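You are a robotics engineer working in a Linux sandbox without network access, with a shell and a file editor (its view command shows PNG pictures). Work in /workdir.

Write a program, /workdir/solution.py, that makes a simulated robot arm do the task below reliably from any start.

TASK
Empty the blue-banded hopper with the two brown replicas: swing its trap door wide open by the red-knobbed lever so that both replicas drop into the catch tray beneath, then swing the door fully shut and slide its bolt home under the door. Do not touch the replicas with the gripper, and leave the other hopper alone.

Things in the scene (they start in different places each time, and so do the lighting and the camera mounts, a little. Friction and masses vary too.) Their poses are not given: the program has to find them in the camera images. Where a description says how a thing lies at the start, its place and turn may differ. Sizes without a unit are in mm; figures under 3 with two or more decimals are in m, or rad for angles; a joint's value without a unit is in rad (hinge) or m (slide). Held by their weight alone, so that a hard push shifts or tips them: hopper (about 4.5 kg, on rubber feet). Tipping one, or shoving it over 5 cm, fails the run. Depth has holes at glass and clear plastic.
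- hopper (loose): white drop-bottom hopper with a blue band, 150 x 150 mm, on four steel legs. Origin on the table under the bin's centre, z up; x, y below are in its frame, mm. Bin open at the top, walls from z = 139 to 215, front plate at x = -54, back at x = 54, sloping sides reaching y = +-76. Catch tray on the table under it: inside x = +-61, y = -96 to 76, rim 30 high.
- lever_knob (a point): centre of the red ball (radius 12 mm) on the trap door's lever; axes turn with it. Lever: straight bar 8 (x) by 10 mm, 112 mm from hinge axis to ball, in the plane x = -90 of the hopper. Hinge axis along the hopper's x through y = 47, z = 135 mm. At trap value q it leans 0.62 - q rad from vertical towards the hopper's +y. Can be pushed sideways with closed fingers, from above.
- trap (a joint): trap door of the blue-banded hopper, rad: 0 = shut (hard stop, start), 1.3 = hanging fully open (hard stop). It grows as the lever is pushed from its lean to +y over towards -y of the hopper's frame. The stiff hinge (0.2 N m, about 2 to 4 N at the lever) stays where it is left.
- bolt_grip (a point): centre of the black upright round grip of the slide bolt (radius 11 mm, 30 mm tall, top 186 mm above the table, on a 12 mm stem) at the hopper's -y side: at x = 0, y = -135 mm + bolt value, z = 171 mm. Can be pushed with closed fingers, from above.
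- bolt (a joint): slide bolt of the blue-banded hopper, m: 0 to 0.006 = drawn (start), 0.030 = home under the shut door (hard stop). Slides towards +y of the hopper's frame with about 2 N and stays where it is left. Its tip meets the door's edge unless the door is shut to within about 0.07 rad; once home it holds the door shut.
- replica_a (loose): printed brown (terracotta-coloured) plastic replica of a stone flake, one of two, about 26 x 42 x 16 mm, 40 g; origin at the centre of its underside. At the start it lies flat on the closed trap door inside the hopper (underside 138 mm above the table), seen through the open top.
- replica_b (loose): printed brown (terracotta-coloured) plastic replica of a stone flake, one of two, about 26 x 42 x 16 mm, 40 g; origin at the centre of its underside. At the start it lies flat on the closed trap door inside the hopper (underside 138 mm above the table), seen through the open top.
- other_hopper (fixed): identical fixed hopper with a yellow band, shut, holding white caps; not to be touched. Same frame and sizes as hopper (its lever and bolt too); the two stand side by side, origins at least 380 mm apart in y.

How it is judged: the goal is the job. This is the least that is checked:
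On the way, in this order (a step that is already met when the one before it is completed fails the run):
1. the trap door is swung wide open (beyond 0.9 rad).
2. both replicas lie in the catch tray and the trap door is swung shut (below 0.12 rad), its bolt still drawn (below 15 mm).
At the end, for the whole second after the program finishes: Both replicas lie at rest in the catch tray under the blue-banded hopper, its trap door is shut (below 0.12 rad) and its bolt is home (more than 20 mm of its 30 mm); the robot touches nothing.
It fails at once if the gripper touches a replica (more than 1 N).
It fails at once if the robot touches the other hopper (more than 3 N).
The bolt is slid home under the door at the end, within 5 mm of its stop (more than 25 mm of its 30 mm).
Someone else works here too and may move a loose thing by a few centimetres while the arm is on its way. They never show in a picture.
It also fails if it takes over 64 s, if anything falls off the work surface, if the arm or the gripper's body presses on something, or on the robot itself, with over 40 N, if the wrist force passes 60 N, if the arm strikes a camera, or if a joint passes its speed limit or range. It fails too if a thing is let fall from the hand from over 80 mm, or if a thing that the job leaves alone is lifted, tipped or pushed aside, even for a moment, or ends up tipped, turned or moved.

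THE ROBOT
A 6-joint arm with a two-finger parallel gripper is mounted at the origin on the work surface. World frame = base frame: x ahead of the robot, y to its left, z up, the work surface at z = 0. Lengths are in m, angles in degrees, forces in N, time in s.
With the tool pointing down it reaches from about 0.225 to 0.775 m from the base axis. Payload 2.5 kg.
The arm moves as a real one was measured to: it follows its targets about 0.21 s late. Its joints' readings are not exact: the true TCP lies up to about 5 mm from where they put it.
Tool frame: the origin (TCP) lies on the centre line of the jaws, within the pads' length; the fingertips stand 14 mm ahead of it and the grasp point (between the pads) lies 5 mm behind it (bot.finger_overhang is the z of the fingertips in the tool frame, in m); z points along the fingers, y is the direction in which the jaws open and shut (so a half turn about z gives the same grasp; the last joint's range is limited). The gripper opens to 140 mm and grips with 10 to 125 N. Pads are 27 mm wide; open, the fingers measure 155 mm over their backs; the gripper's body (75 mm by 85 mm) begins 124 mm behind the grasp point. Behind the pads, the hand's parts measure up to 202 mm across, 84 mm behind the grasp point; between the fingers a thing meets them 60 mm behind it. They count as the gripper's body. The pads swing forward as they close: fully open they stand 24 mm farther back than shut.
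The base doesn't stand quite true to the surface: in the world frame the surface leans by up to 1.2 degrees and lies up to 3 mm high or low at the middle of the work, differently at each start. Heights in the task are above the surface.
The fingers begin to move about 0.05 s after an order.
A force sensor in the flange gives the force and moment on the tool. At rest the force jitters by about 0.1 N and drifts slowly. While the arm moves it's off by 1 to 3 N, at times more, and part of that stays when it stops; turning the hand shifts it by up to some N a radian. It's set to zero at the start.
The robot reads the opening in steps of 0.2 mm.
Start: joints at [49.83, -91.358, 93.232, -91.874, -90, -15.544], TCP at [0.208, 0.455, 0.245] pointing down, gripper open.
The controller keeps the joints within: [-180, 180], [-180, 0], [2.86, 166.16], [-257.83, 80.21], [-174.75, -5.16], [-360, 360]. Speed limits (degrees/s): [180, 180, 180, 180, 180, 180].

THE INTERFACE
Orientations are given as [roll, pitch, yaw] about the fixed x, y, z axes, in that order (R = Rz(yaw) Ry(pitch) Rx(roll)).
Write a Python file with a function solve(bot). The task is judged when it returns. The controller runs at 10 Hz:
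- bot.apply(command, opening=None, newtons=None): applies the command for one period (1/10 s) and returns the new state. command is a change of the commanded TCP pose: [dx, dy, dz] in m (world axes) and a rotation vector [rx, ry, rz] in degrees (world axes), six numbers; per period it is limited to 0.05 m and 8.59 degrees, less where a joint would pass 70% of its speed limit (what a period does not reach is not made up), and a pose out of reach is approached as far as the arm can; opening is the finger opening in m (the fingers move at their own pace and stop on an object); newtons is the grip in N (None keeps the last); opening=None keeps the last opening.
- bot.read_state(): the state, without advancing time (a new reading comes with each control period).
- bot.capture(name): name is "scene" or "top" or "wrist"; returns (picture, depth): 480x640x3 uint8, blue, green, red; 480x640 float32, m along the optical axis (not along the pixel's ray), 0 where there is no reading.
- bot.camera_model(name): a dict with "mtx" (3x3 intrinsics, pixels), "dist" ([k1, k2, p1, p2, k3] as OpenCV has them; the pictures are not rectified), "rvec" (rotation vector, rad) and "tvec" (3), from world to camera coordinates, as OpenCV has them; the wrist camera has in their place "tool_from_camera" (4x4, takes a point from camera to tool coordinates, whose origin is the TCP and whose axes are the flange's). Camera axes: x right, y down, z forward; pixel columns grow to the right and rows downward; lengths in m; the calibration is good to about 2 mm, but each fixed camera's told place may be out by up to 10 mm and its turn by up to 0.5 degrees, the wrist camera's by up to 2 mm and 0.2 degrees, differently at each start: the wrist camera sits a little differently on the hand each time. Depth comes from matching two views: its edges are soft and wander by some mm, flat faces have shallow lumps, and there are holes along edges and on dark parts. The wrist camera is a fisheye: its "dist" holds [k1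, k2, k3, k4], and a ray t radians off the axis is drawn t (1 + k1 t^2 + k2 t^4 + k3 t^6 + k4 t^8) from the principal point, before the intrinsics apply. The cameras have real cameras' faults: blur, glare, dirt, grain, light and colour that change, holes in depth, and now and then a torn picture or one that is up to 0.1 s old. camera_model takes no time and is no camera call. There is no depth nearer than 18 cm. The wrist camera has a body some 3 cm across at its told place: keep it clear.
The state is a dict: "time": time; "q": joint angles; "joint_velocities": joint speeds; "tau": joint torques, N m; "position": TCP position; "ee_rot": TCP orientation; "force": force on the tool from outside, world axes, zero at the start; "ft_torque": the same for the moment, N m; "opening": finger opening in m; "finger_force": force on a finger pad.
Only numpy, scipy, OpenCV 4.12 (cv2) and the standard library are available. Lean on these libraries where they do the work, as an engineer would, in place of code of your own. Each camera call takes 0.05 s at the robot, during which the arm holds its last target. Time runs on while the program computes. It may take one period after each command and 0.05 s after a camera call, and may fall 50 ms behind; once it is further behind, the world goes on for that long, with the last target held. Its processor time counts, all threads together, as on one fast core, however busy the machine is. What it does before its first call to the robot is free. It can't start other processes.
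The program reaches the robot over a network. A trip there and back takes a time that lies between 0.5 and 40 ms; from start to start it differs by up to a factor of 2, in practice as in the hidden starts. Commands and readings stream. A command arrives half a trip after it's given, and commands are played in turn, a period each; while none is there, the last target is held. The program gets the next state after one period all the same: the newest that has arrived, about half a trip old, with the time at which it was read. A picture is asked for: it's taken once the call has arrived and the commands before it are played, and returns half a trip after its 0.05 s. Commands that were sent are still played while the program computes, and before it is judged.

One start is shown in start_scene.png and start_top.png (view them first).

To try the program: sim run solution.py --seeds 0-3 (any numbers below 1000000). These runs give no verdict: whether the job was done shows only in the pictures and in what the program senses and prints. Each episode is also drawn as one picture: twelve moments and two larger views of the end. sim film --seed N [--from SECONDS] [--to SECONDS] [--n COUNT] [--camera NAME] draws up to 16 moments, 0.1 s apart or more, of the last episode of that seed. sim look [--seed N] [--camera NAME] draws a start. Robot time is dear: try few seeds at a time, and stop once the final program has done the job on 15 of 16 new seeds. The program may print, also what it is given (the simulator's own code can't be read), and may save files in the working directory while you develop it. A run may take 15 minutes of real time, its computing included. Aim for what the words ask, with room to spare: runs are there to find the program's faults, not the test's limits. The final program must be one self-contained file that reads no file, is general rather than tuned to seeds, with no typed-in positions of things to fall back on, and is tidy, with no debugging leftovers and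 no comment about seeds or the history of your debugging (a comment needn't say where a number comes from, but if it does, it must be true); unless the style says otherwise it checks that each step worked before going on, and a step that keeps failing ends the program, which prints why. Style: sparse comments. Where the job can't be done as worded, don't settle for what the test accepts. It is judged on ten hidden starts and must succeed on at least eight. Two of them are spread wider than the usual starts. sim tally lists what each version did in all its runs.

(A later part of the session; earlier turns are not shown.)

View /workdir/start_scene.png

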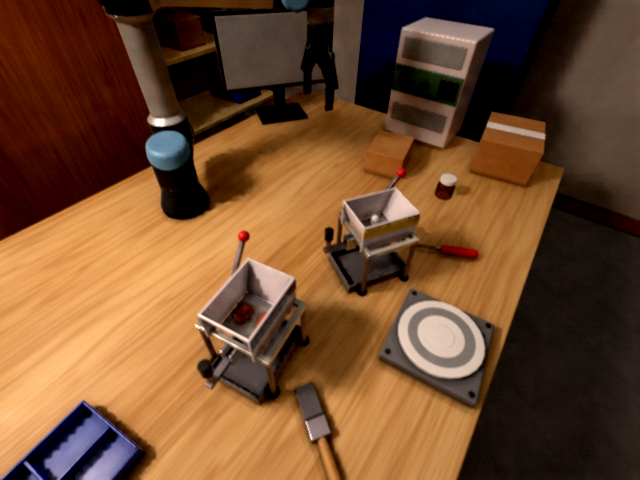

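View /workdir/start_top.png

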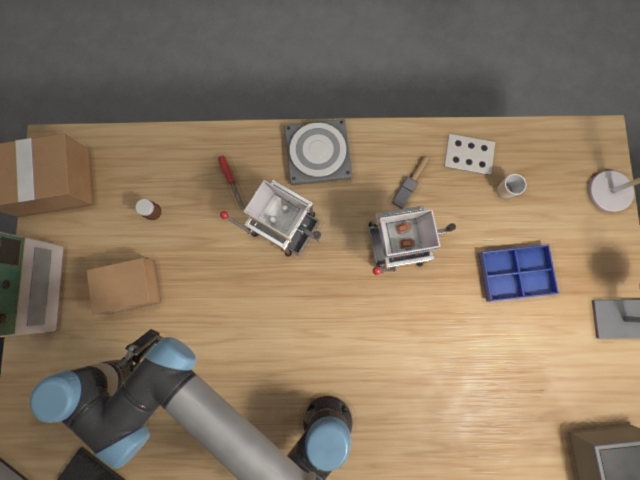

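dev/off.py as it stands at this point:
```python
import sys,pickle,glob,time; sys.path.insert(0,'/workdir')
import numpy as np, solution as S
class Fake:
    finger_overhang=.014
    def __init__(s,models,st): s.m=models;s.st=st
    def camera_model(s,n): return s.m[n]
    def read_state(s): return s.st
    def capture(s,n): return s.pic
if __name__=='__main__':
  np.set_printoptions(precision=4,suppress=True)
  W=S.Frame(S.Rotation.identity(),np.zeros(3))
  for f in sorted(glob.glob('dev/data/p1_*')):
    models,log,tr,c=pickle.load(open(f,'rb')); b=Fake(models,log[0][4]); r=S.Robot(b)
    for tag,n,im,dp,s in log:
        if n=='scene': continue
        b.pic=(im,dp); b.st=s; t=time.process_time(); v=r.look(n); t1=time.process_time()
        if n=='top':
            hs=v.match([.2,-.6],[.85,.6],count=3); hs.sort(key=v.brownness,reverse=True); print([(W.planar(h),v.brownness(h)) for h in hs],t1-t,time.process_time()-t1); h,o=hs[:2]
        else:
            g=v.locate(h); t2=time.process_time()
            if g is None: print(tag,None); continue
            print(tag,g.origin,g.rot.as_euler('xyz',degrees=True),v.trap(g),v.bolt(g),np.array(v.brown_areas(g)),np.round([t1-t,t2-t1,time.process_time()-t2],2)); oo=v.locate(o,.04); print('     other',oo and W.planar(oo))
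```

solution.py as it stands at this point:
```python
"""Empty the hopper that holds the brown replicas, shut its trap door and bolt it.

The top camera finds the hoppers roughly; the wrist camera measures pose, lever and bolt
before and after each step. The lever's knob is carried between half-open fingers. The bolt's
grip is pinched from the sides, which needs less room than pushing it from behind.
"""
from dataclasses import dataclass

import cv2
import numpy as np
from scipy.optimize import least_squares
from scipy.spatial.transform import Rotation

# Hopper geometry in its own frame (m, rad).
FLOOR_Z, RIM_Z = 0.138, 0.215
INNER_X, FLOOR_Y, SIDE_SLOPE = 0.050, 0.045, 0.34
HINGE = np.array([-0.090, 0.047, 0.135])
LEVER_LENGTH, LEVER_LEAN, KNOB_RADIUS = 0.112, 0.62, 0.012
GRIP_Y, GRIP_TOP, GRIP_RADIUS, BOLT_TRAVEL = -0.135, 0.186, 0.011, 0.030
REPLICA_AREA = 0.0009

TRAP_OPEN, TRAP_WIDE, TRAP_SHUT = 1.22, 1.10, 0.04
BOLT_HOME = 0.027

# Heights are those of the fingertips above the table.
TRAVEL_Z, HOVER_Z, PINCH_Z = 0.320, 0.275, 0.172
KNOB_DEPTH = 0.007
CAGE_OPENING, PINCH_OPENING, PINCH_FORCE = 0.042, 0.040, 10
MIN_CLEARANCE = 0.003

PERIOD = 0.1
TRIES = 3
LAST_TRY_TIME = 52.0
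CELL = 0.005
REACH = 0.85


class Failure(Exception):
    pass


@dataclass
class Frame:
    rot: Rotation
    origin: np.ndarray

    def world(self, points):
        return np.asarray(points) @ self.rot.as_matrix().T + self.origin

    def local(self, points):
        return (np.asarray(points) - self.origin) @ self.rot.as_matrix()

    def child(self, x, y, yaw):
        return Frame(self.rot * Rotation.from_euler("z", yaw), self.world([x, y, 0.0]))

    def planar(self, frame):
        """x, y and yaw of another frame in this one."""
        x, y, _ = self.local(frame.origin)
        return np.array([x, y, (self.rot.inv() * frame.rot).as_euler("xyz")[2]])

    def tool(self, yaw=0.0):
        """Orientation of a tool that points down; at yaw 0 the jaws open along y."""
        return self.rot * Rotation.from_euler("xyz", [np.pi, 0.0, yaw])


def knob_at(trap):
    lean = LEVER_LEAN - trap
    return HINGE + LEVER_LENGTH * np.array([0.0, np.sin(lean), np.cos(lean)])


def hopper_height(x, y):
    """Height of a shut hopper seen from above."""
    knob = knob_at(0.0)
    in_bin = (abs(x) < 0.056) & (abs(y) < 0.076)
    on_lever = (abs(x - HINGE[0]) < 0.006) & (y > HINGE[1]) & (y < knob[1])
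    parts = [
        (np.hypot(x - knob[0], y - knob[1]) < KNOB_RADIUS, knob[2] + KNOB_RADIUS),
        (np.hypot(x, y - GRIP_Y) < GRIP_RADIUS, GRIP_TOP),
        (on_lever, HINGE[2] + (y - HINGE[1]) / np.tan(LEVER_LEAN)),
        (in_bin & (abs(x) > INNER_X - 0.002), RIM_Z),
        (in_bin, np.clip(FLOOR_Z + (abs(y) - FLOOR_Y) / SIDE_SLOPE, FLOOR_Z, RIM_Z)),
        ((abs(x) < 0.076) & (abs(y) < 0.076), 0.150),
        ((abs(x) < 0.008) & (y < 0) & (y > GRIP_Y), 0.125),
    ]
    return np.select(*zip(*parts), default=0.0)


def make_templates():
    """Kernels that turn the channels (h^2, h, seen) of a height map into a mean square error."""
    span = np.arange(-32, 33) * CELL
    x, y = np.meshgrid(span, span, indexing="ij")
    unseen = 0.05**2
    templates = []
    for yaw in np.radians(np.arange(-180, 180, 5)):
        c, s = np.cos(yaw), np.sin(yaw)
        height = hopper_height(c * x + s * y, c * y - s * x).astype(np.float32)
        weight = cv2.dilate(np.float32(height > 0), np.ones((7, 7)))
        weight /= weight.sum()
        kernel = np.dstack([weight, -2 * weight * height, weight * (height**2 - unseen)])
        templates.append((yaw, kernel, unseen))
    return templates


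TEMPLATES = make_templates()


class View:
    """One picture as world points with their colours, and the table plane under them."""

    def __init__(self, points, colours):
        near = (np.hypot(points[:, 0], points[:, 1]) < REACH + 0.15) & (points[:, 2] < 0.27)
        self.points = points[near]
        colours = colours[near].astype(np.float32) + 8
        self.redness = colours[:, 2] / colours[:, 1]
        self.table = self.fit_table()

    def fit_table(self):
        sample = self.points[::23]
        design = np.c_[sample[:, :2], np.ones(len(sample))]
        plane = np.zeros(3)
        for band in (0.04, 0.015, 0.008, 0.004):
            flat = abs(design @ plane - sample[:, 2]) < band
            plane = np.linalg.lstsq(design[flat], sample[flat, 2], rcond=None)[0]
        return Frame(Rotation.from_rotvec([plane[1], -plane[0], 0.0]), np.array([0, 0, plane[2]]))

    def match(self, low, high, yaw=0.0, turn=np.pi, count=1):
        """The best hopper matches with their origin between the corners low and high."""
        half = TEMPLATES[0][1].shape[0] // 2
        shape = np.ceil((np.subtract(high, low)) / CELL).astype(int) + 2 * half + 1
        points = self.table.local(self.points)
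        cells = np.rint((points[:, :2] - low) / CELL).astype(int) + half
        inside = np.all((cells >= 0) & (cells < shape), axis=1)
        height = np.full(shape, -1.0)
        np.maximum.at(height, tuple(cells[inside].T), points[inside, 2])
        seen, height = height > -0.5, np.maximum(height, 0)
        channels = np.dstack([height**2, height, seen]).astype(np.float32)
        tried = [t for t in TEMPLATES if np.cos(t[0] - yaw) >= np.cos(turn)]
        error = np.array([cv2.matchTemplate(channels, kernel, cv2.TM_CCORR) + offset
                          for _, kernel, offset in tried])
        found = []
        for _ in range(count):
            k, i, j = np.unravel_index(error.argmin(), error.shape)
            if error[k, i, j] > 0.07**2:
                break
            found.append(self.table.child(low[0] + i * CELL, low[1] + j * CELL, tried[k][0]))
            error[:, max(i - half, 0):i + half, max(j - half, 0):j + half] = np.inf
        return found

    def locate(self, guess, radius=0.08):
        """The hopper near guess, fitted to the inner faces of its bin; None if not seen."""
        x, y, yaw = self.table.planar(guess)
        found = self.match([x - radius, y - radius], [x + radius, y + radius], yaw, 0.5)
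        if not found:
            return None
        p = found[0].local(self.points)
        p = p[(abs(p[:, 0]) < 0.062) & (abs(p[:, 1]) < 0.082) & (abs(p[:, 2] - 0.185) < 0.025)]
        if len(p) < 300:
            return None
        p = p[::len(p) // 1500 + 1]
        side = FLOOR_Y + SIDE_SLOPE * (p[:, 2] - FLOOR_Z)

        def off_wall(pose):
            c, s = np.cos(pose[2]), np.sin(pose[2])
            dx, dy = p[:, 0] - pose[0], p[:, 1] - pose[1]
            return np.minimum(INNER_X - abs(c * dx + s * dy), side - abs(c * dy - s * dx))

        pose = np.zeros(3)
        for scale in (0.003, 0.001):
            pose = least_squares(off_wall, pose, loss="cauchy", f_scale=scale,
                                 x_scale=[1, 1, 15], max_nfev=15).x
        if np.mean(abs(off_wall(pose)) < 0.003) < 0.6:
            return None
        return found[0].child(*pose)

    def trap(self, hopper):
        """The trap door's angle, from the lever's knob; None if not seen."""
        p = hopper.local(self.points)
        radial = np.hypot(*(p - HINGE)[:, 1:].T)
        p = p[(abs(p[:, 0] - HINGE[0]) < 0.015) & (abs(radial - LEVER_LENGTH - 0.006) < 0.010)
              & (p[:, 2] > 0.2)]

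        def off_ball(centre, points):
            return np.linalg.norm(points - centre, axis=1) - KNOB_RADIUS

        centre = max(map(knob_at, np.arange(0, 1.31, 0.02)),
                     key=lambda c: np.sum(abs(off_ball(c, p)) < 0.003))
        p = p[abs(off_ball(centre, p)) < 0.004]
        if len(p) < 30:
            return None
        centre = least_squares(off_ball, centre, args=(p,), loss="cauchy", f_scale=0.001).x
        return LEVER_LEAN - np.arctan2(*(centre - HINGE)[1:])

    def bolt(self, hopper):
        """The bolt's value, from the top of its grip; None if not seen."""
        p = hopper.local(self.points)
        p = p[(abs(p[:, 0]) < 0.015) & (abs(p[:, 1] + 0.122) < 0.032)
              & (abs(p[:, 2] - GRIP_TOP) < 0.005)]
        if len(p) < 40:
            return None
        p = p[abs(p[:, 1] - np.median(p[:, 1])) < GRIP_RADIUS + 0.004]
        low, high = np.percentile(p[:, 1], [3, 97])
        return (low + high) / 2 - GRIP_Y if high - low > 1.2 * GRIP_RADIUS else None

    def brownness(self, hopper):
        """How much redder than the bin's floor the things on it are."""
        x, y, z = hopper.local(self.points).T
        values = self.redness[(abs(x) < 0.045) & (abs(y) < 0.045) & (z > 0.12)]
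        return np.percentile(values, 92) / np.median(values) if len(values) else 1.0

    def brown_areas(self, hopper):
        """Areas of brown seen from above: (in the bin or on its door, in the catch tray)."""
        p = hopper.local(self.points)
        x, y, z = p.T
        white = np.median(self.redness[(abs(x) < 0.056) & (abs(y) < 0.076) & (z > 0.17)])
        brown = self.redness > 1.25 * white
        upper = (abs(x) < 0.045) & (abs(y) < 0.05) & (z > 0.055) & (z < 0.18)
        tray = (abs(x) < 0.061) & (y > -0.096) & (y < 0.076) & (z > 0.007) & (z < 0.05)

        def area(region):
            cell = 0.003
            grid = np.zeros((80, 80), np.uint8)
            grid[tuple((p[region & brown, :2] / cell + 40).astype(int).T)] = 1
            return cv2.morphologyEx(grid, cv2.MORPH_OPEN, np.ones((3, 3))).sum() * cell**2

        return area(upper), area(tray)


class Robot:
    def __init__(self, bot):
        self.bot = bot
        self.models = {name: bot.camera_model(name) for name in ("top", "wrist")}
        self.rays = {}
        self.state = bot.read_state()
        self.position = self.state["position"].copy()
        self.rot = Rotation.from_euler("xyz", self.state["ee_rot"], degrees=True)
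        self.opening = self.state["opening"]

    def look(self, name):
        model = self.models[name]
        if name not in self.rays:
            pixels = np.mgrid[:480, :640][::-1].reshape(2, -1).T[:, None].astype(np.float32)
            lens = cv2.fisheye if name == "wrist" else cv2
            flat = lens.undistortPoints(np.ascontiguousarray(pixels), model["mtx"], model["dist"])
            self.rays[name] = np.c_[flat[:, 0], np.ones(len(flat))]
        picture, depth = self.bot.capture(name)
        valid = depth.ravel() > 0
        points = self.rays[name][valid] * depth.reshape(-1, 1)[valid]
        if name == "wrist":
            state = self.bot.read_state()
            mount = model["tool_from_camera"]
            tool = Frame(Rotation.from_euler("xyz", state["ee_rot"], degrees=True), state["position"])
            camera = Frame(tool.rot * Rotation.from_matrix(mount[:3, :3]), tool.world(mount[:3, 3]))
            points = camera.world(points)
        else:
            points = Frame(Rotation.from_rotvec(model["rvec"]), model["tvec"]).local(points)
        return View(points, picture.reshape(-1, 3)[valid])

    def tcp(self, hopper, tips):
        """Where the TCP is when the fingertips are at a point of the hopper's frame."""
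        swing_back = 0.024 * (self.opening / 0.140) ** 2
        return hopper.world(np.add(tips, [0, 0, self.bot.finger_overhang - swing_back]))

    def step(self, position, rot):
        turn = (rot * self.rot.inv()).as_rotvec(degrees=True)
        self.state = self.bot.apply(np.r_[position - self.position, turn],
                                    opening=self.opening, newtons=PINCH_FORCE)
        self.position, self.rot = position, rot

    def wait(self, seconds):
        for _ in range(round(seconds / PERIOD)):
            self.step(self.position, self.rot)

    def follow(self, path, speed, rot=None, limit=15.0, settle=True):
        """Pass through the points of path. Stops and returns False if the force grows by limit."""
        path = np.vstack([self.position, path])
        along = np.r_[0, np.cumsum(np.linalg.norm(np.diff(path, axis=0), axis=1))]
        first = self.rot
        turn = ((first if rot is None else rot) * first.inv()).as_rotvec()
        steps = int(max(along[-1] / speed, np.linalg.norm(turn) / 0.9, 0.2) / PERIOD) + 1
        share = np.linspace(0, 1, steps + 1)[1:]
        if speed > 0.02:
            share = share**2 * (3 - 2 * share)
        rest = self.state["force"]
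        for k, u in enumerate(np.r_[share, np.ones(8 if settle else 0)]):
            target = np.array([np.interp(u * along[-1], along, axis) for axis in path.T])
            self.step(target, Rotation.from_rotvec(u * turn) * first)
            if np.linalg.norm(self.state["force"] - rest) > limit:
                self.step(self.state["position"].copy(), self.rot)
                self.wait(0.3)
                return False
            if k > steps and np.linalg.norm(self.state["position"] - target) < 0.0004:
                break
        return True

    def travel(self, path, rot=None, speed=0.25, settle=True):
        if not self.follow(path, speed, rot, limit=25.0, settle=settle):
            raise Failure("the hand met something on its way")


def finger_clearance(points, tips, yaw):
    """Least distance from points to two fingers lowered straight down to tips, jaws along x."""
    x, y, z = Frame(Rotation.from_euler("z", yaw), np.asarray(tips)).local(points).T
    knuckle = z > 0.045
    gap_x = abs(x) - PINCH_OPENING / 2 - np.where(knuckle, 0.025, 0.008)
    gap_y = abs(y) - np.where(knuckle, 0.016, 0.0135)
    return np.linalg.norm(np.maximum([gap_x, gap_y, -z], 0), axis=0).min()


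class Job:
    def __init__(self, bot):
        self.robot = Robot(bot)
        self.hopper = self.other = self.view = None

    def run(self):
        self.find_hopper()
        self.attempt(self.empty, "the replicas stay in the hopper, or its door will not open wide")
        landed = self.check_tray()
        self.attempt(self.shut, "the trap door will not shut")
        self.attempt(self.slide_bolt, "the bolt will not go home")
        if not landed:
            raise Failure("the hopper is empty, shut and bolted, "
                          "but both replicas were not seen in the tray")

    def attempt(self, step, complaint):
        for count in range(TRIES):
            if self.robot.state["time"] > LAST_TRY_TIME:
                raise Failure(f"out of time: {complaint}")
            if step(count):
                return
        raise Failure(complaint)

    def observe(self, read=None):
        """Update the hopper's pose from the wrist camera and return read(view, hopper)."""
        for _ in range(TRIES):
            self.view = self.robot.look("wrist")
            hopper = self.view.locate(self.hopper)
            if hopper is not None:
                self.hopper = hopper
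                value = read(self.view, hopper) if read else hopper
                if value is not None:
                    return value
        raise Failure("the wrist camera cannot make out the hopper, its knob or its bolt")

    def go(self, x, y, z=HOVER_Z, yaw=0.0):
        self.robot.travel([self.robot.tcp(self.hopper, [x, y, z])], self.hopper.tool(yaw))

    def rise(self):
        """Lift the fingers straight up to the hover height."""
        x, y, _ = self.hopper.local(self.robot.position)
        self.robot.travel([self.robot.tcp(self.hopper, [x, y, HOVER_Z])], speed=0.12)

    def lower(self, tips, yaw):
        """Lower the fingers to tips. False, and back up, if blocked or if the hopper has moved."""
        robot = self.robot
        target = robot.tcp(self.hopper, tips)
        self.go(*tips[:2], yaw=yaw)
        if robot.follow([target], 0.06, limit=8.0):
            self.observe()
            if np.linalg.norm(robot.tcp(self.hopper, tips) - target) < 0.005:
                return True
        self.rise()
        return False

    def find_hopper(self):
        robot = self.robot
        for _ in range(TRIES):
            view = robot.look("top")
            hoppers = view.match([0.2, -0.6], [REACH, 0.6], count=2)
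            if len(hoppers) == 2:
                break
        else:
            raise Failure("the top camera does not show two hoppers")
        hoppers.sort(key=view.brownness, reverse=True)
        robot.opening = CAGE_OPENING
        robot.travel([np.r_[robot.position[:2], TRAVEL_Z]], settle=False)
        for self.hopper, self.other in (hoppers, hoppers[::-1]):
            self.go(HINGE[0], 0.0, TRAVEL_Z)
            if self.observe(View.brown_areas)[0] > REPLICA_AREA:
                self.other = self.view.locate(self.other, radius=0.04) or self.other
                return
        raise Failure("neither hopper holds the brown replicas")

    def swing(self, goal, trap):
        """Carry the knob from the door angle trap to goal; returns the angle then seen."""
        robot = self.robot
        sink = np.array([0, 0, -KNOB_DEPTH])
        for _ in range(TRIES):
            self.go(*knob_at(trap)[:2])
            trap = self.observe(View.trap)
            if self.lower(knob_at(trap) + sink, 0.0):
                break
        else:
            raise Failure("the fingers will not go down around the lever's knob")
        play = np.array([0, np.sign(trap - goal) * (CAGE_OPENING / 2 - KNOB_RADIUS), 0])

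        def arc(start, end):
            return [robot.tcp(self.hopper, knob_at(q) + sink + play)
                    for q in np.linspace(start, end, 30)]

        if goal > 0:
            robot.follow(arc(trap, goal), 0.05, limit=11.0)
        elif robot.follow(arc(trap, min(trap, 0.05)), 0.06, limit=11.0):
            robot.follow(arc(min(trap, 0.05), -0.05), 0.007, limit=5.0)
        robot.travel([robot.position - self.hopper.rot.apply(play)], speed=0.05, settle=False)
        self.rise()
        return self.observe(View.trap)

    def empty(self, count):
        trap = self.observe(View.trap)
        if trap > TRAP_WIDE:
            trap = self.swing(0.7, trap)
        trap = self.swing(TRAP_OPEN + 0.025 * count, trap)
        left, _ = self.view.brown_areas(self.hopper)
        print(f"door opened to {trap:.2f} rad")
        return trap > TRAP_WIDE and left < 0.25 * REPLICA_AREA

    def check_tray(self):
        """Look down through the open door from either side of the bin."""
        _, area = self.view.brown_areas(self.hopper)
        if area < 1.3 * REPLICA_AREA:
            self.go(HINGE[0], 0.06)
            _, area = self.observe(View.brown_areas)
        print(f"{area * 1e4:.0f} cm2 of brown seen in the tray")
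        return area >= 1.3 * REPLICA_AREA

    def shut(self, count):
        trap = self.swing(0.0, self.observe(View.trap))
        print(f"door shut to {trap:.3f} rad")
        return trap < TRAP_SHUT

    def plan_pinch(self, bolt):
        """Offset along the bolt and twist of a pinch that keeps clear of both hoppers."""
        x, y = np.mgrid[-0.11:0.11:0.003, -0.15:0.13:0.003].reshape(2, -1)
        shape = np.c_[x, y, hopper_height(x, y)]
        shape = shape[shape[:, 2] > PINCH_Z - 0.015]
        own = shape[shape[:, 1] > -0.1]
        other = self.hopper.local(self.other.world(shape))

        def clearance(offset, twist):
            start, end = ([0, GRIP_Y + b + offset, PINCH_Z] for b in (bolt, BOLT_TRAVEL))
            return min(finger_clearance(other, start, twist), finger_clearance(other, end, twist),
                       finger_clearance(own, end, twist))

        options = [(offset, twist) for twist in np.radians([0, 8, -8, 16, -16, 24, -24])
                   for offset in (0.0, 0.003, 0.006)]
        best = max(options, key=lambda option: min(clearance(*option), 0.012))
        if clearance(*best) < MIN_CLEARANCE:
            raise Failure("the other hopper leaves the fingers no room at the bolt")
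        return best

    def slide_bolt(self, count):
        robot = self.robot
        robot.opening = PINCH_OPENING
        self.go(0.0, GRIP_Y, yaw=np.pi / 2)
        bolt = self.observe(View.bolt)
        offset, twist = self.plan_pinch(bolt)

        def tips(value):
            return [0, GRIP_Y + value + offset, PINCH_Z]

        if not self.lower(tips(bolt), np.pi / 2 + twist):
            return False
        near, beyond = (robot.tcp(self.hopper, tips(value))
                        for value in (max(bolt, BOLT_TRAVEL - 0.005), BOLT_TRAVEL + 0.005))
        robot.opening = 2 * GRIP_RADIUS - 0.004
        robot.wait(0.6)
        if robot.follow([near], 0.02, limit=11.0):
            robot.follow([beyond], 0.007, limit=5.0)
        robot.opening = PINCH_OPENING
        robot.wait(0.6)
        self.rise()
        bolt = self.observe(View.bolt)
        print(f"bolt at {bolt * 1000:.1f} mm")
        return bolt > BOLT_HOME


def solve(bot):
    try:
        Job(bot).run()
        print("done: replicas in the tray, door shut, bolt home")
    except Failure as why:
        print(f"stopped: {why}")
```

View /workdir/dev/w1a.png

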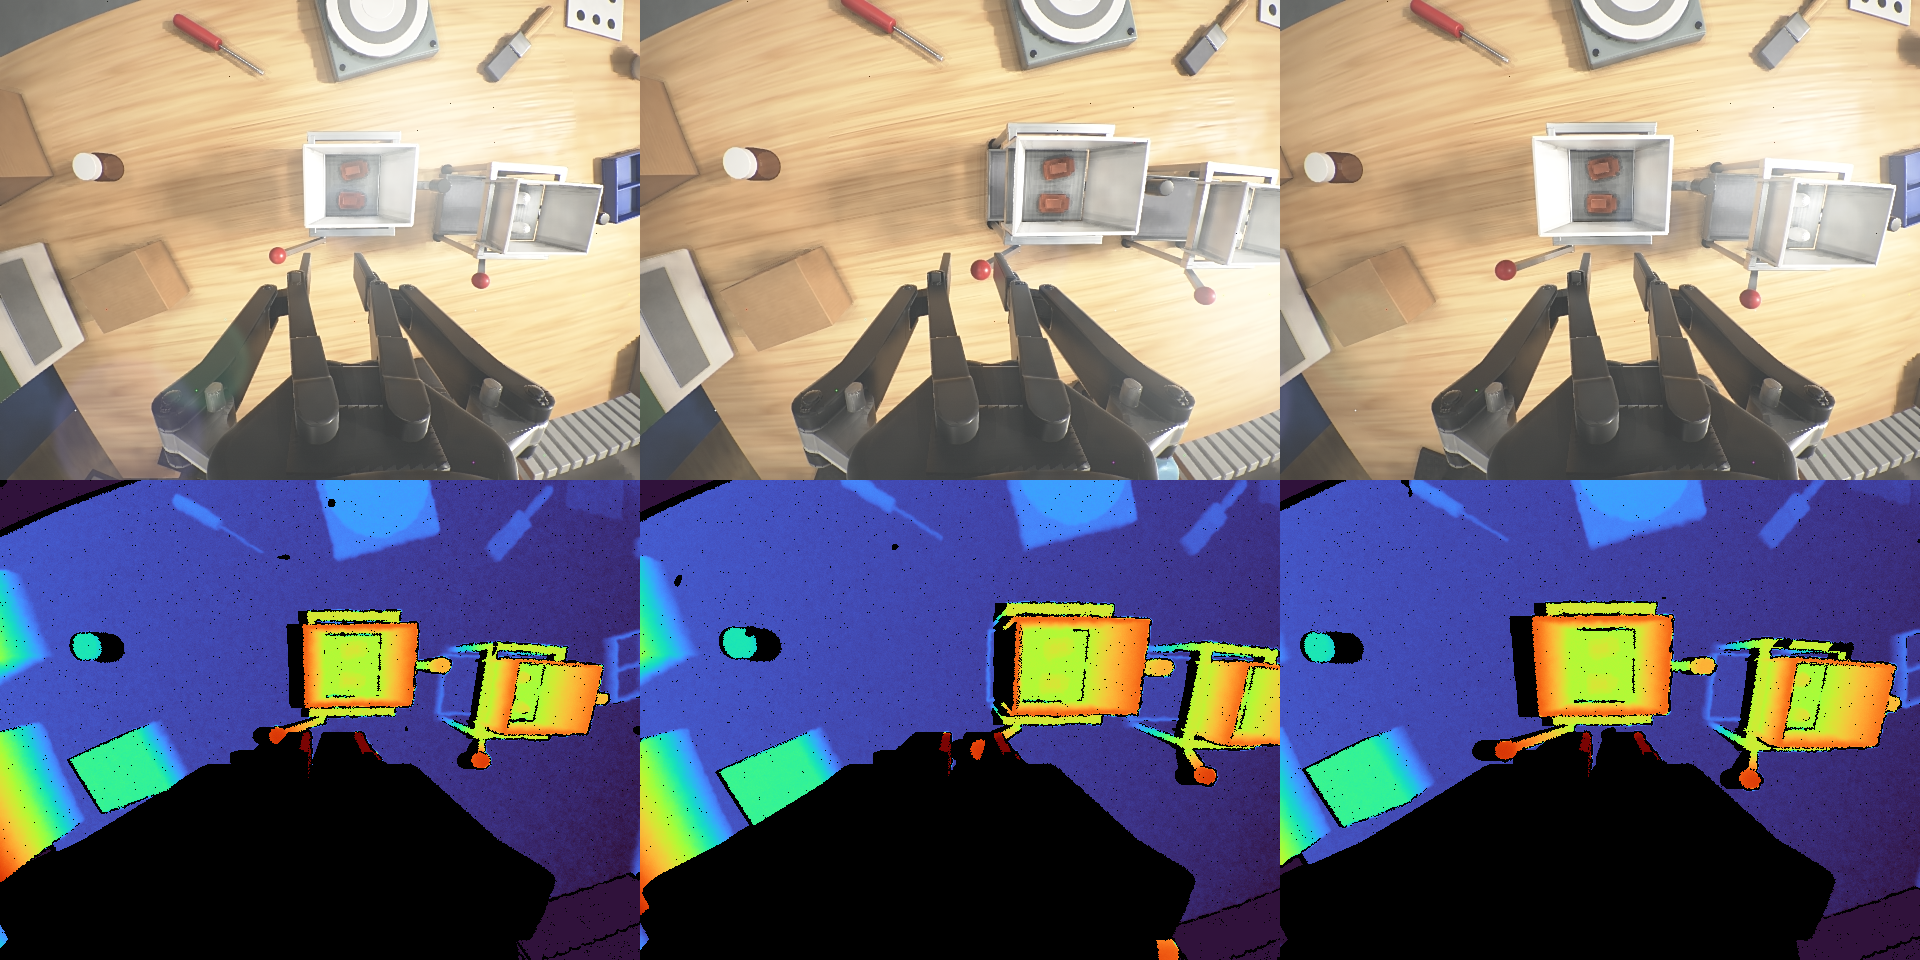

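```bash
cd /workdir; python3 - <<'E'
s=open('solution.py').read()
a=s.index('def make_templates'); b=s.index('    def trap(self')
s=s[:a]+'''class Matcher:
    """Slides a hopper's height template, at every yaw, over a height map of a fixed size."""

    HALF = 32
    UNSEEN = 0.07**2
    WORST = 0.066**2

    def __init__(self, *extent):
        self.inner = np.ceil(np.array(extent) / CELL).astype(int) + 1
        self.shape = [fft.next_fast_len(n + 2 * self.HALF, True) for n in self.inner]
        self.yaws = np.radians(np.arange(-180, 180, 5))
        x, y = CELL * np.mgrid[-self.HALF:self.HALF + 1, -self.HALF:self.HALF + 1]
        kernels = []
        for c, s in zip(np.cos(self.yaws), np.sin(self.yaws)):
            height = hopper_height(c * x + s * y, c * y - s * x)
            weight = cv2.dilate(np.float32(height > 0), np.ones((5, 5)))
            weight /= weight.sum()
            kernels.append([weight, -2 * weight * height, weight * (height**2 - self.UNSEEN)])
        self.spectra = fft.rfft2(np.float32(kernels), self.shape).conj()

    def find(self, points, corner, yaw=0.0, turn=np.pi, count=1):
        """x, y and yaw of the matches with the least mean square error, from corner onwards."""
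        cells = np.rint((points[:, :2] - corner) / CELL).astype(int) + self.HALF
        inside = np.all((cells >= 0) & (cells < self.shape), axis=1)
        height = np.full(np.prod(self.shape), -1.0)
        np.maximum.at(height, np.ravel_multi_index(cells[inside].T, self.shape), points[inside, 2])
        height = height.reshape(self.shape)
        seen, height = height > -0.5, np.maximum(height, 0)
        tried = np.flatnonzero(np.cos(self.yaws - yaw) >= np.cos(turn))
        product = fft.rfft2(np.float32([height**2, height, seen])) * self.spectra[tried]
        error = fft.irfft2(product.sum(axis=1), self.shape)[:, :self.inner[0], :self.inner[1]]
        found = []
        for _ in range(count):
            k, i, j = np.unravel_index(error.argmin(), error.shape)
            print('err',(error[k,i,j]+self.UNSEEN)**.5) #DBG
            if error[k, i, j] + self.UNSEEN > self.WORST:
                break
            found.append((corner[0] + i * CELL, corner[1] + j * CELL, self.yaws[tried[k]]))
            error[:, max(i - self.HALF, 0):i + self.HALF, max(j - self.HALF, 0):j + self.HALF] = np.inf
        return found


WORK_CORNER = np.array([0.25, -0.55])
WORK_SEARCH = Matcher(0.60, 1.10)
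NEAR = 0.08
NEAR_SEARCH = Matcher(2 * NEAR, 2 * NEAR)


class View:
    """One picture as world points with their colours, and the table plane under them."""

    def __init__(self, eye, points, colours):
        near = (points[:, 0]**2 + points[:, 1]**2 < 1.0) & (points[:, 2] < 0.27)
        self.eye, self.points = eye, points[near]
        colours = colours[near].astype(np.float32) + 8
        self.redness = colours[:, 2] / colours[:, 1]
        self.table = self.fit_table()

    def fit_table(self):
        sample = self.points[::23]
        design = np.c_[sample[:, :2], np.ones(len(sample))]
        plane = np.zeros(3)
        for band in (0.04, 0.015, 0.008, 0.004):
            flat = abs(design @ plane - sample[:, 2]) < band
            plane = np.linalg.lstsq(design[flat], sample[flat, 2], rcond=None)[0]
        return Frame(Rotation.from_rotvec([plane[1], -plane[0], 0.0]), np.array([0, 0, plane[2]]))

    def hoppers(self):
        found = WORK_SEARCH.find(self.table.local(self.points), WORK_CORNER, count=2)
        return [self.table.child(*pose) for pose in found]

    def locate(self, guess):
        """The hopper near guess, fitted to the walls of its bin; None if not seen."""
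        points = self.points[np.all(abs(self.points[:, :2] - guess.origin[:2]) < 0.24, axis=1)]
        start = self.table.planar(guess)
        found = NEAR_SEARCH.find(self.table.local(points), start[:2] - NEAR, start[2], 0.5)
        if not found:
            return None
        rough = self.table.child(*found[0])
        p, eye = rough.local(points), rough.local(self.eye)
        p = p[(abs(p[:, 0]) < 0.062) & (abs(p[:, 1]) < 0.082) & (abs(p[:, 2] - 0.185) < 0.025)]
        if len(p) < 300:
            return None
        p = p[::len(p) // 1500 + 1]
        # A wall shows its outer face if the camera stands outside it.
        plate = INNER_X + WALL * (np.sign(p[:, 0]) * eye[0] > INNER_X)
        side = side_y(p[:, 2]) + WALL * (np.sign(p[:, 1]) * eye[1] > side_y(eye[2]))

        def off_wall(pose):
            c, s = np.cos(pose[2]), np.sin(pose[2])
            dx, dy = p[:, 0] - pose[0], p[:, 1] - pose[1]
            off_x, off_y = abs(c * dx + s * dy) - plate, abs(c * dy - s * dx) - side
            return np.where(abs(off_x) < abs(off_y), off_x, off_y)

        pose = np.zeros(3)
        for scale in (0.003, 0.001):
            pose = least_squares(off_wall, pose, loss="cauchy", f_scale=scale,
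                                 x_scale=[1, 1, 15], max_nfev=15).x
        print('inl',np.mean(abs(off_wall(pose)) < 0.003),pose) #DBG
        return rough.child(*pose) if np.mean(abs(off_wall(pose)) < 0.003) > 0.6 else None

'''+s[b:]
s=s.replace("from scipy.optimize","from scipy import fft\nfrom scipy.optimize")
s=s.replace("INNER_X, FLOOR_Y, SIDE_SLOPE = 0.050, 0.045, 0.34","INNER_X, FLOOR_Y, SIDE_SLOPE, WALL = 0.050, 0.045, 0.34, 0.004")
s=s.replace("REACH = 0.85\n","")
s=s.replace('''def hopper_height(x, y):''','''def side_y(z):
    return FLOOR_Y + SIDE_SLOPE * (z - FLOOR_Z)


def hopper_height(x, y):''')
s=s.replace('''            points = camera.world(points)
        else:
            points = Frame(Rotation.from_rotvec(model["rvec"]), model["tvec"]).local(points)
        return View(points, picture''','''        else:
            rot = Rotation.from_rotvec(model["rvec"]).inv()
            camera = Frame(rot, -rot.apply(model["tvec"]))
        return View(camera.origin, camera.world(points), picture''')
s=s.replace("view.match([0.2, -0.6], [REACH, 0.6], count=2)","view.hoppers()").replace("self.view.locate(self.other, radius=0.04)","self.view.locate(self.other)")
s=s.replace("1.25 * white","1.12 * white")
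open('solution.py','w').write(s)
t=open('dev/off.py').read()
t=t.replace("hs=v.match([.2,-.6],[.85,.6],count=3)","S.WORK_SEARCH.find(v.table.local(v.points),S.WORK_CORNER,count=3); t1=time.process_time();hs=v.hoppers()").replace("v.locate(o,.04)","v.locate(o)").replace("np.array(v.brown_areas(g)),","np.array(v.brown_areas(g)),v.brownness(g),")
open('dev/off.py','w').write(t)
E
OMP_NUM_THREADS=1 OPENBLAS_NUM_THREADS=1 python3 dev/off.py
```

```text
err 0.05736032
err 0.059959855
err 0.09686958
err 0.05736032
err 0.059959855
[(array([ 0.5949, -0.13  ,  0.1746]), np.float32(1.4324627)), (array([ 0.6349,  0.155 , -0.5236]), np.float32(1.0192113))] 0.543114908 0.10629310599999986
err 0.06775466
high None
err 0.06741143
high None
err 0.06952152
knob None
err 0.06869462
knob None
err 0.0679637
open None
err 0.062175076
inl 0.9617886178861789 [-0.0034 -0.0022  0.0125]
bolt0 [ 0.5969 -0.1427 -0.0021] [-0.0326  0.8853 10.716 ] -0.0005823664925069805 0.004976485135744918 [0.0026 0.    ] 1.5557991 [0.02 0.02 0.02]
err 0.0713314
     other None
err 0.06804157
bolt90 None
err 0.06923485
bolt-90 None
err 0.053307585
err 0.055752203
err 0.09232892
err 0.053307585
err 0.055752203
[(array([ 0.57  ,  0.135 , -0.1746]), np.float32(1.453206)), (array([ 0.475 , -0.155 , -0.2618]), np.float32(1.0484297))] 0.22134200900000023 0.11534384699999967
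err 0.067246795
high None
err 0.066818945
high None
err 0.072160274
knob None
err 0.07084724
knob None
err 0.06981487
open None
err 0.05663815
inl 0.9675383228133454 [-0.0038  0.0006  0.0165]
bolt0 [ 0.5564  0.1263 -0.0017] [ 0.6805 -0.2705 -9.0556] 0.004126631830163929 0.006783865813964063 [0.0024 0.    ] 1.3595338 [0.02 0.02 0.03]
err 0.0671724
     other None
err 0.06727497
bolt90 None
err 0.069243915
bolt-90 None
```

```bash
cd /workdir; python3 - <<'E'
s=open('solution.py').read()
a=s.index('class Matcher'); b=s.index('WORK_CORNER =')
s=s[:a]+'''class Matcher:
    """Slides a hopper's template, at every yaw, over a map of high, middle and low cells."""

    HALF = 32
    LEAST_SCORE = 0.45

    def __init__(self, *extent):
        self.inner = np.ceil(np.array(extent) / CELL).astype(int) + 1
        self.shape = [fft.next_fast_len(n + 2 * self.HALF, True) for n in self.inner]
        self.yaws = np.radians(np.arange(-180, 180, 4))
        x, y = CELL * np.mgrid[-self.HALF:self.HALF + 1, -self.HALF:self.HALF + 1]
        kernels = [self.template(c * x + s * y, c * y - s * x)
                   for c, s in zip(np.cos(self.yaws), np.sin(self.yaws))]
        self.spectra = fft.rfft2(np.float32(kernels), self.shape).conj()

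    @staticmethod
    def template(x, y):
        outside = np.maximum(abs(x) - INNER_X - WALL, abs(y) - side_y(RIM_Z) - WALL)
        knob = knob_at(0.0)
        parts = [
            ((outside < 0.002) & ((outside > -0.007) | (abs(y) > 0.061)), [1, -0.5, -1]),
            ((abs(x) < 0.04) & (abs(y) < 0.045), [-1, 0.5, 0]),
            ((outside > 0.008) & (outside < 0.022), [-1, 0, 0]),
            (np.hypot(x - knob[0], y - knob[1]) < KNOB_RADIUS, [0.15, 0, -0.15]),
            (np.hypot(x, y - GRIP_Y - 0.005) < GRIP_RADIUS, [0.15, 0.1, -0.15]),
        ]
        return sum(np.multiply.outer(scores, part / part.sum()) for part, scores in parts)

    def find(self, points, corner, yaw=0.0, turn=np.pi, count=1):
        """x, y and yaw of the best matches in the area that begins at corner."""
        cells = np.rint((points[:, :2] - corner) / CELL).astype(int) + self.HALF
        inside = np.all((cells >= 0) & (cells < self.shape), axis=1)
        height = np.full(np.prod(self.shape), -1.0)
        np.maximum.at(height, np.ravel_multi_index(cells[inside].T, self.shape), points[inside, 2])
        level = np.digitize(height, [-0.5, 0.11, 0.178]).reshape(self.shape)
        tried = np.flatnonzero(np.cos(self.yaws - yaw) >= np.cos(turn))
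        product = fft.rfft2(np.float32([level == 3, level == 2, level == 1])) * self.spectra[tried]
        score = fft.irfft2(product.sum(axis=1), self.shape)[:, :self.inner[0], :self.inner[1]]
        found = []
        for _ in range(count):
            k, i, j = np.unravel_index(score.argmax(), score.shape)
            print('score',score[k,i,j],score[(k+45)%len(score)].max()) #DBG
            if score[k, i, j] < self.LEAST_SCORE:
                break
            found.append((corner[0] + i * CELL, corner[1] + j * CELL, self.yaws[tried[k]]))
            score[:, max(i - self.HALF, 0):i + self.HALF, max(j - self.HALF, 0):j + self.HALF] = 0
        return found


'''+s[b:]
open('solution.py','w').write(s)
E
OMP_NUM_THREADS=1 OPENBLAS_NUM_THREADS=1 python3 dev/off.py
```

```text
score 1.347461 1.0640731
score 1.2520012 1.035334
score 0.0 0.0
score 1.347461 1.0640731
score 1.2520012 1.035334
[(array([ 0.5899, -0.125 ,  0.2095]), np.float32(1.4474432)), (array([ 0.6349,  0.155 , -0.4887]), np.float32(1.0211852))] 0.697644081 0.10130139400000004
score 1.6465597 1.6465597
inl 0.9486301369863014 [-0.0007  0.0034 -0.024 ]
high [ 0.5985 -0.1418 -0.0016] [ 0.0071  0.8807 10.6248] 0.00037608236324049304 0.005029343922503593 [0.0024 0.    ] 1.4969195 [0.06 0.02 0.03]
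score 1.5240138 1.5240138
inl 0.9178743961352657 [ 0.0005  0.0032 -0.0288]
     other [ 0.6418  0.1377 -0.5176]
score 1.6698886 1.6698886
inl 0.9477739726027398 [-0.0005  0.0032 -0.0242]
high [ 0.5987 -0.1419 -0.0015] [ 0.0074  0.8633 10.6138] -0.007326609390356342 0.005817466187906434 [0.0024 0.    ] 1.4984667 [0.02 0.02 0.03]
score 1.4998382 1.4998382
inl 0.9212543554006969 [ 0.0004  0.0033 -0.0297]
     other [ 0.6417  0.1377 -0.5184]
score 1.5660671 1.5660671
inl 0.9602595296025953 [-0.0001  0.0038 -0.0262]
knob [ 0.599  -0.1413 -0.0013] [ 0.028   0.8622 10.4968] 0.0011591228574028278 0.006123029065550956 [0.0026 0.    ] 1.5522938 [0.02 0.02 0.03]
score 1.473223 1.473223
inl 0.9361873990306947 [-0.0012 -0.0026 -0.0261]
     other [ 0.6426  0.1382 -0.5148]
score 1.5815176 1.5815176
inl 0.9609756097560975 [-0.0003  0.0038  0.0418]
knob [ 0.5991 -0.1412 -0.0012] [ 0.0248  0.8583 10.3947] 0.005435013878721917 0.005745361580696218 [0.0025 0.    ] 1.5561361 [0.02 0.02 0.03]
score 1.4470711 1.4470711
inl 0.9417946645109135 [ 0.001   0.0041 -0.0252]
     other [ 0.6427  0.1382 -0.514 ]
score 1.6918459 1.6918459
inl 0.9636638909916729 [-0.0014  0.0034 -0.0276]
open [ 0.5978 -0.1419 -0.0015] [-0.0098  0.8835 10.4202] -0.0020395470562388773 0.005772972728361858 [0.0024 0.    ] 1.5009779 [0.02 0.02 0.02]
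score 1.3640764 1.3640764
inl 0.9379457917261056 [ 0.0001  0.0028 -0.0277]
     other [ 0.6412  0.1375 -0.5164]
score 1.3929107 1.3929107
inl 0.9610073111291633 [ 0.0015 -0.0031 -0.0224]
bolt0 [ 0.5969 -0.1427 -0.0021] [-0.0326  0.8853 10.7149] -0.000567060777575068 0.00497605097117107 [0.0026 0.    ] 1.5557991 [0.02 0.02 0.02]
score 1.0499293 1.0499293
inl 0.9699842022116903 [-0.0003  0.002  -0.0313]
     other [ 0.6405  0.1369 -0.5201]
score 1.6012634 1.6012634
inl 0.9737402413058907 [ 0.0013 -0.0032 -0.0271]
bolt90 [ 0.5968 -0.1428 -0.0024] [-0.0891  0.8471 10.448 ] -0.00045101188155649563 0.005090741796066389 [0.0025 0.    ] 1.53428 [0.02 0.02 0.02]
score 1.953125e-07 1.953125e-07
     other None
score 0.13999997 0.13999997
bolt-90 None
score 1.1994482 0.8089721
score 1.0616663 0.65235025
score 0.0 0.0
score 1.1994482 0.8089721
score 1.0616663 0.65235025
[(array([ 0.57  ,  0.135 , -0.1397]), np.float32(1.4580504)), (array([ 0.475 , -0.155 , -0.2095]), np.float32(1.0471882))] 0.14803868300000023 0.10109268999999976
score 1.5402853 1.5402853
inl 0.9609929078014184 [0.0019 0.0021 0.0449]
high [ 0.5573  0.1267 -0.0014] [ 0.744  -0.2465 -9.4312] 0.006826261790274235 0.005953675641293732 [0.0014 0.    ] 1.1755185 [0.05 0.02 0.03]
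score 1.4653281 1.4653281
inl 0.8938506588579795 [-0.0009 -0.0009  0.0227]
     other [ 0.464  -0.1557 -0.1867]
score 1.6117516 1.6117516
inl 0.9604916593503073 [0.0018 0.0022 0.0409]
high [ 0.5572  0.1268 -0.0014] [ 0.7497 -0.2393 -9.6608] 0.0070575760742060956 0.0061446451774387345 [0.0014 0.    ] 1.1747538 [0.02 0.02 0.03]
score 1.4879152 1.4879152
inl 0.8989751098096632 [-0.0009 -0.0006  0.0269]
     other [ 0.464  -0.1554 -0.1826]
score 1.5092758 1.5092758
inl 0.9622331691297209 [0.0019 0.0025 0.0487]
knob [ 0.5574  0.127  -0.0011] [ 0.7842 -0.2453 -9.2113] 0.002969262123553751 0.006396717392796736 [0.0025 0.    ] 1.4126984 [0.04 0.02 0.02]
score 0.7662822 0.7662822
inl 0.9180194805194806 [-0.0008 -0.0002  0.015 ]
     other [ 0.4641 -0.1551 -0.1944]
score 1.525331 1.525331
inl 0.9614121510673235 [0.0019 0.0024 0.0461]
knob [ 0.5573  0.127  -0.0012] [ 0.7797 -0.2508 -9.3629] 0.004091304375233862 0.006671529292338274 [0.0025 0.    ] 1.4122137 [0.02 0.02 0.03]
score 0.80710924 0.80710924
inl 0.9203899268887084 [-0.0009 -0.0001  0.0162]
     other [ 0.4641 -0.1549 -0.1932]
score 1.6574457 1.6574457
inl 0.9678899082568807 [ 0.0018  0.002  -0.0236]
open [ 0.5571  0.1268 -0.0011] [ 0.7335 -0.2418 -9.3518] 0.002335109289531734 0.006170957344323158 [0.0023 0.    ] 1.3983021 [0.02 0.02 0.03]
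score 1.4594578 1.4594578
inl 0.9241672572643516 [-0.0008 -0.0007  0.0174]
     other [ 0.4641 -0.1555 -0.1921]
score 1.2403108 1.2403108
inl 0.9675383228133454 [ 0.0012  0.0015 -0.0184]
bolt0 [ 0.5564  0.1263 -0.0017] [ 0.6805 -0.2705 -9.0556] 0.004126631809199699 0.00678386581397461 [0.0024 0.    ] 1.3595338 [0.02 0.02 0.03]
score 0.9758384 0.9758384
inl 0.9231332357247438 [-0.0012 -0.0012  0.0093]
     other [ 0.4636 -0.1559 -0.2001]
score 1.648897 1.648897
inl 0.9823917828319882 [-0.0006 -0.0029 -0.0256]
bolt90 [ 0.559   0.1272 -0.0015] [ 0.7979 -0.3388 -9.468 ] 0.003720919795436317 0.005985064013163982 [0.0022 0.    ] 1.2990377 [0.02 0.02 0.02]
score 0.056657664 0.056657664
     other None
score 0.14642856 0.14642856
bolt-90 None
```

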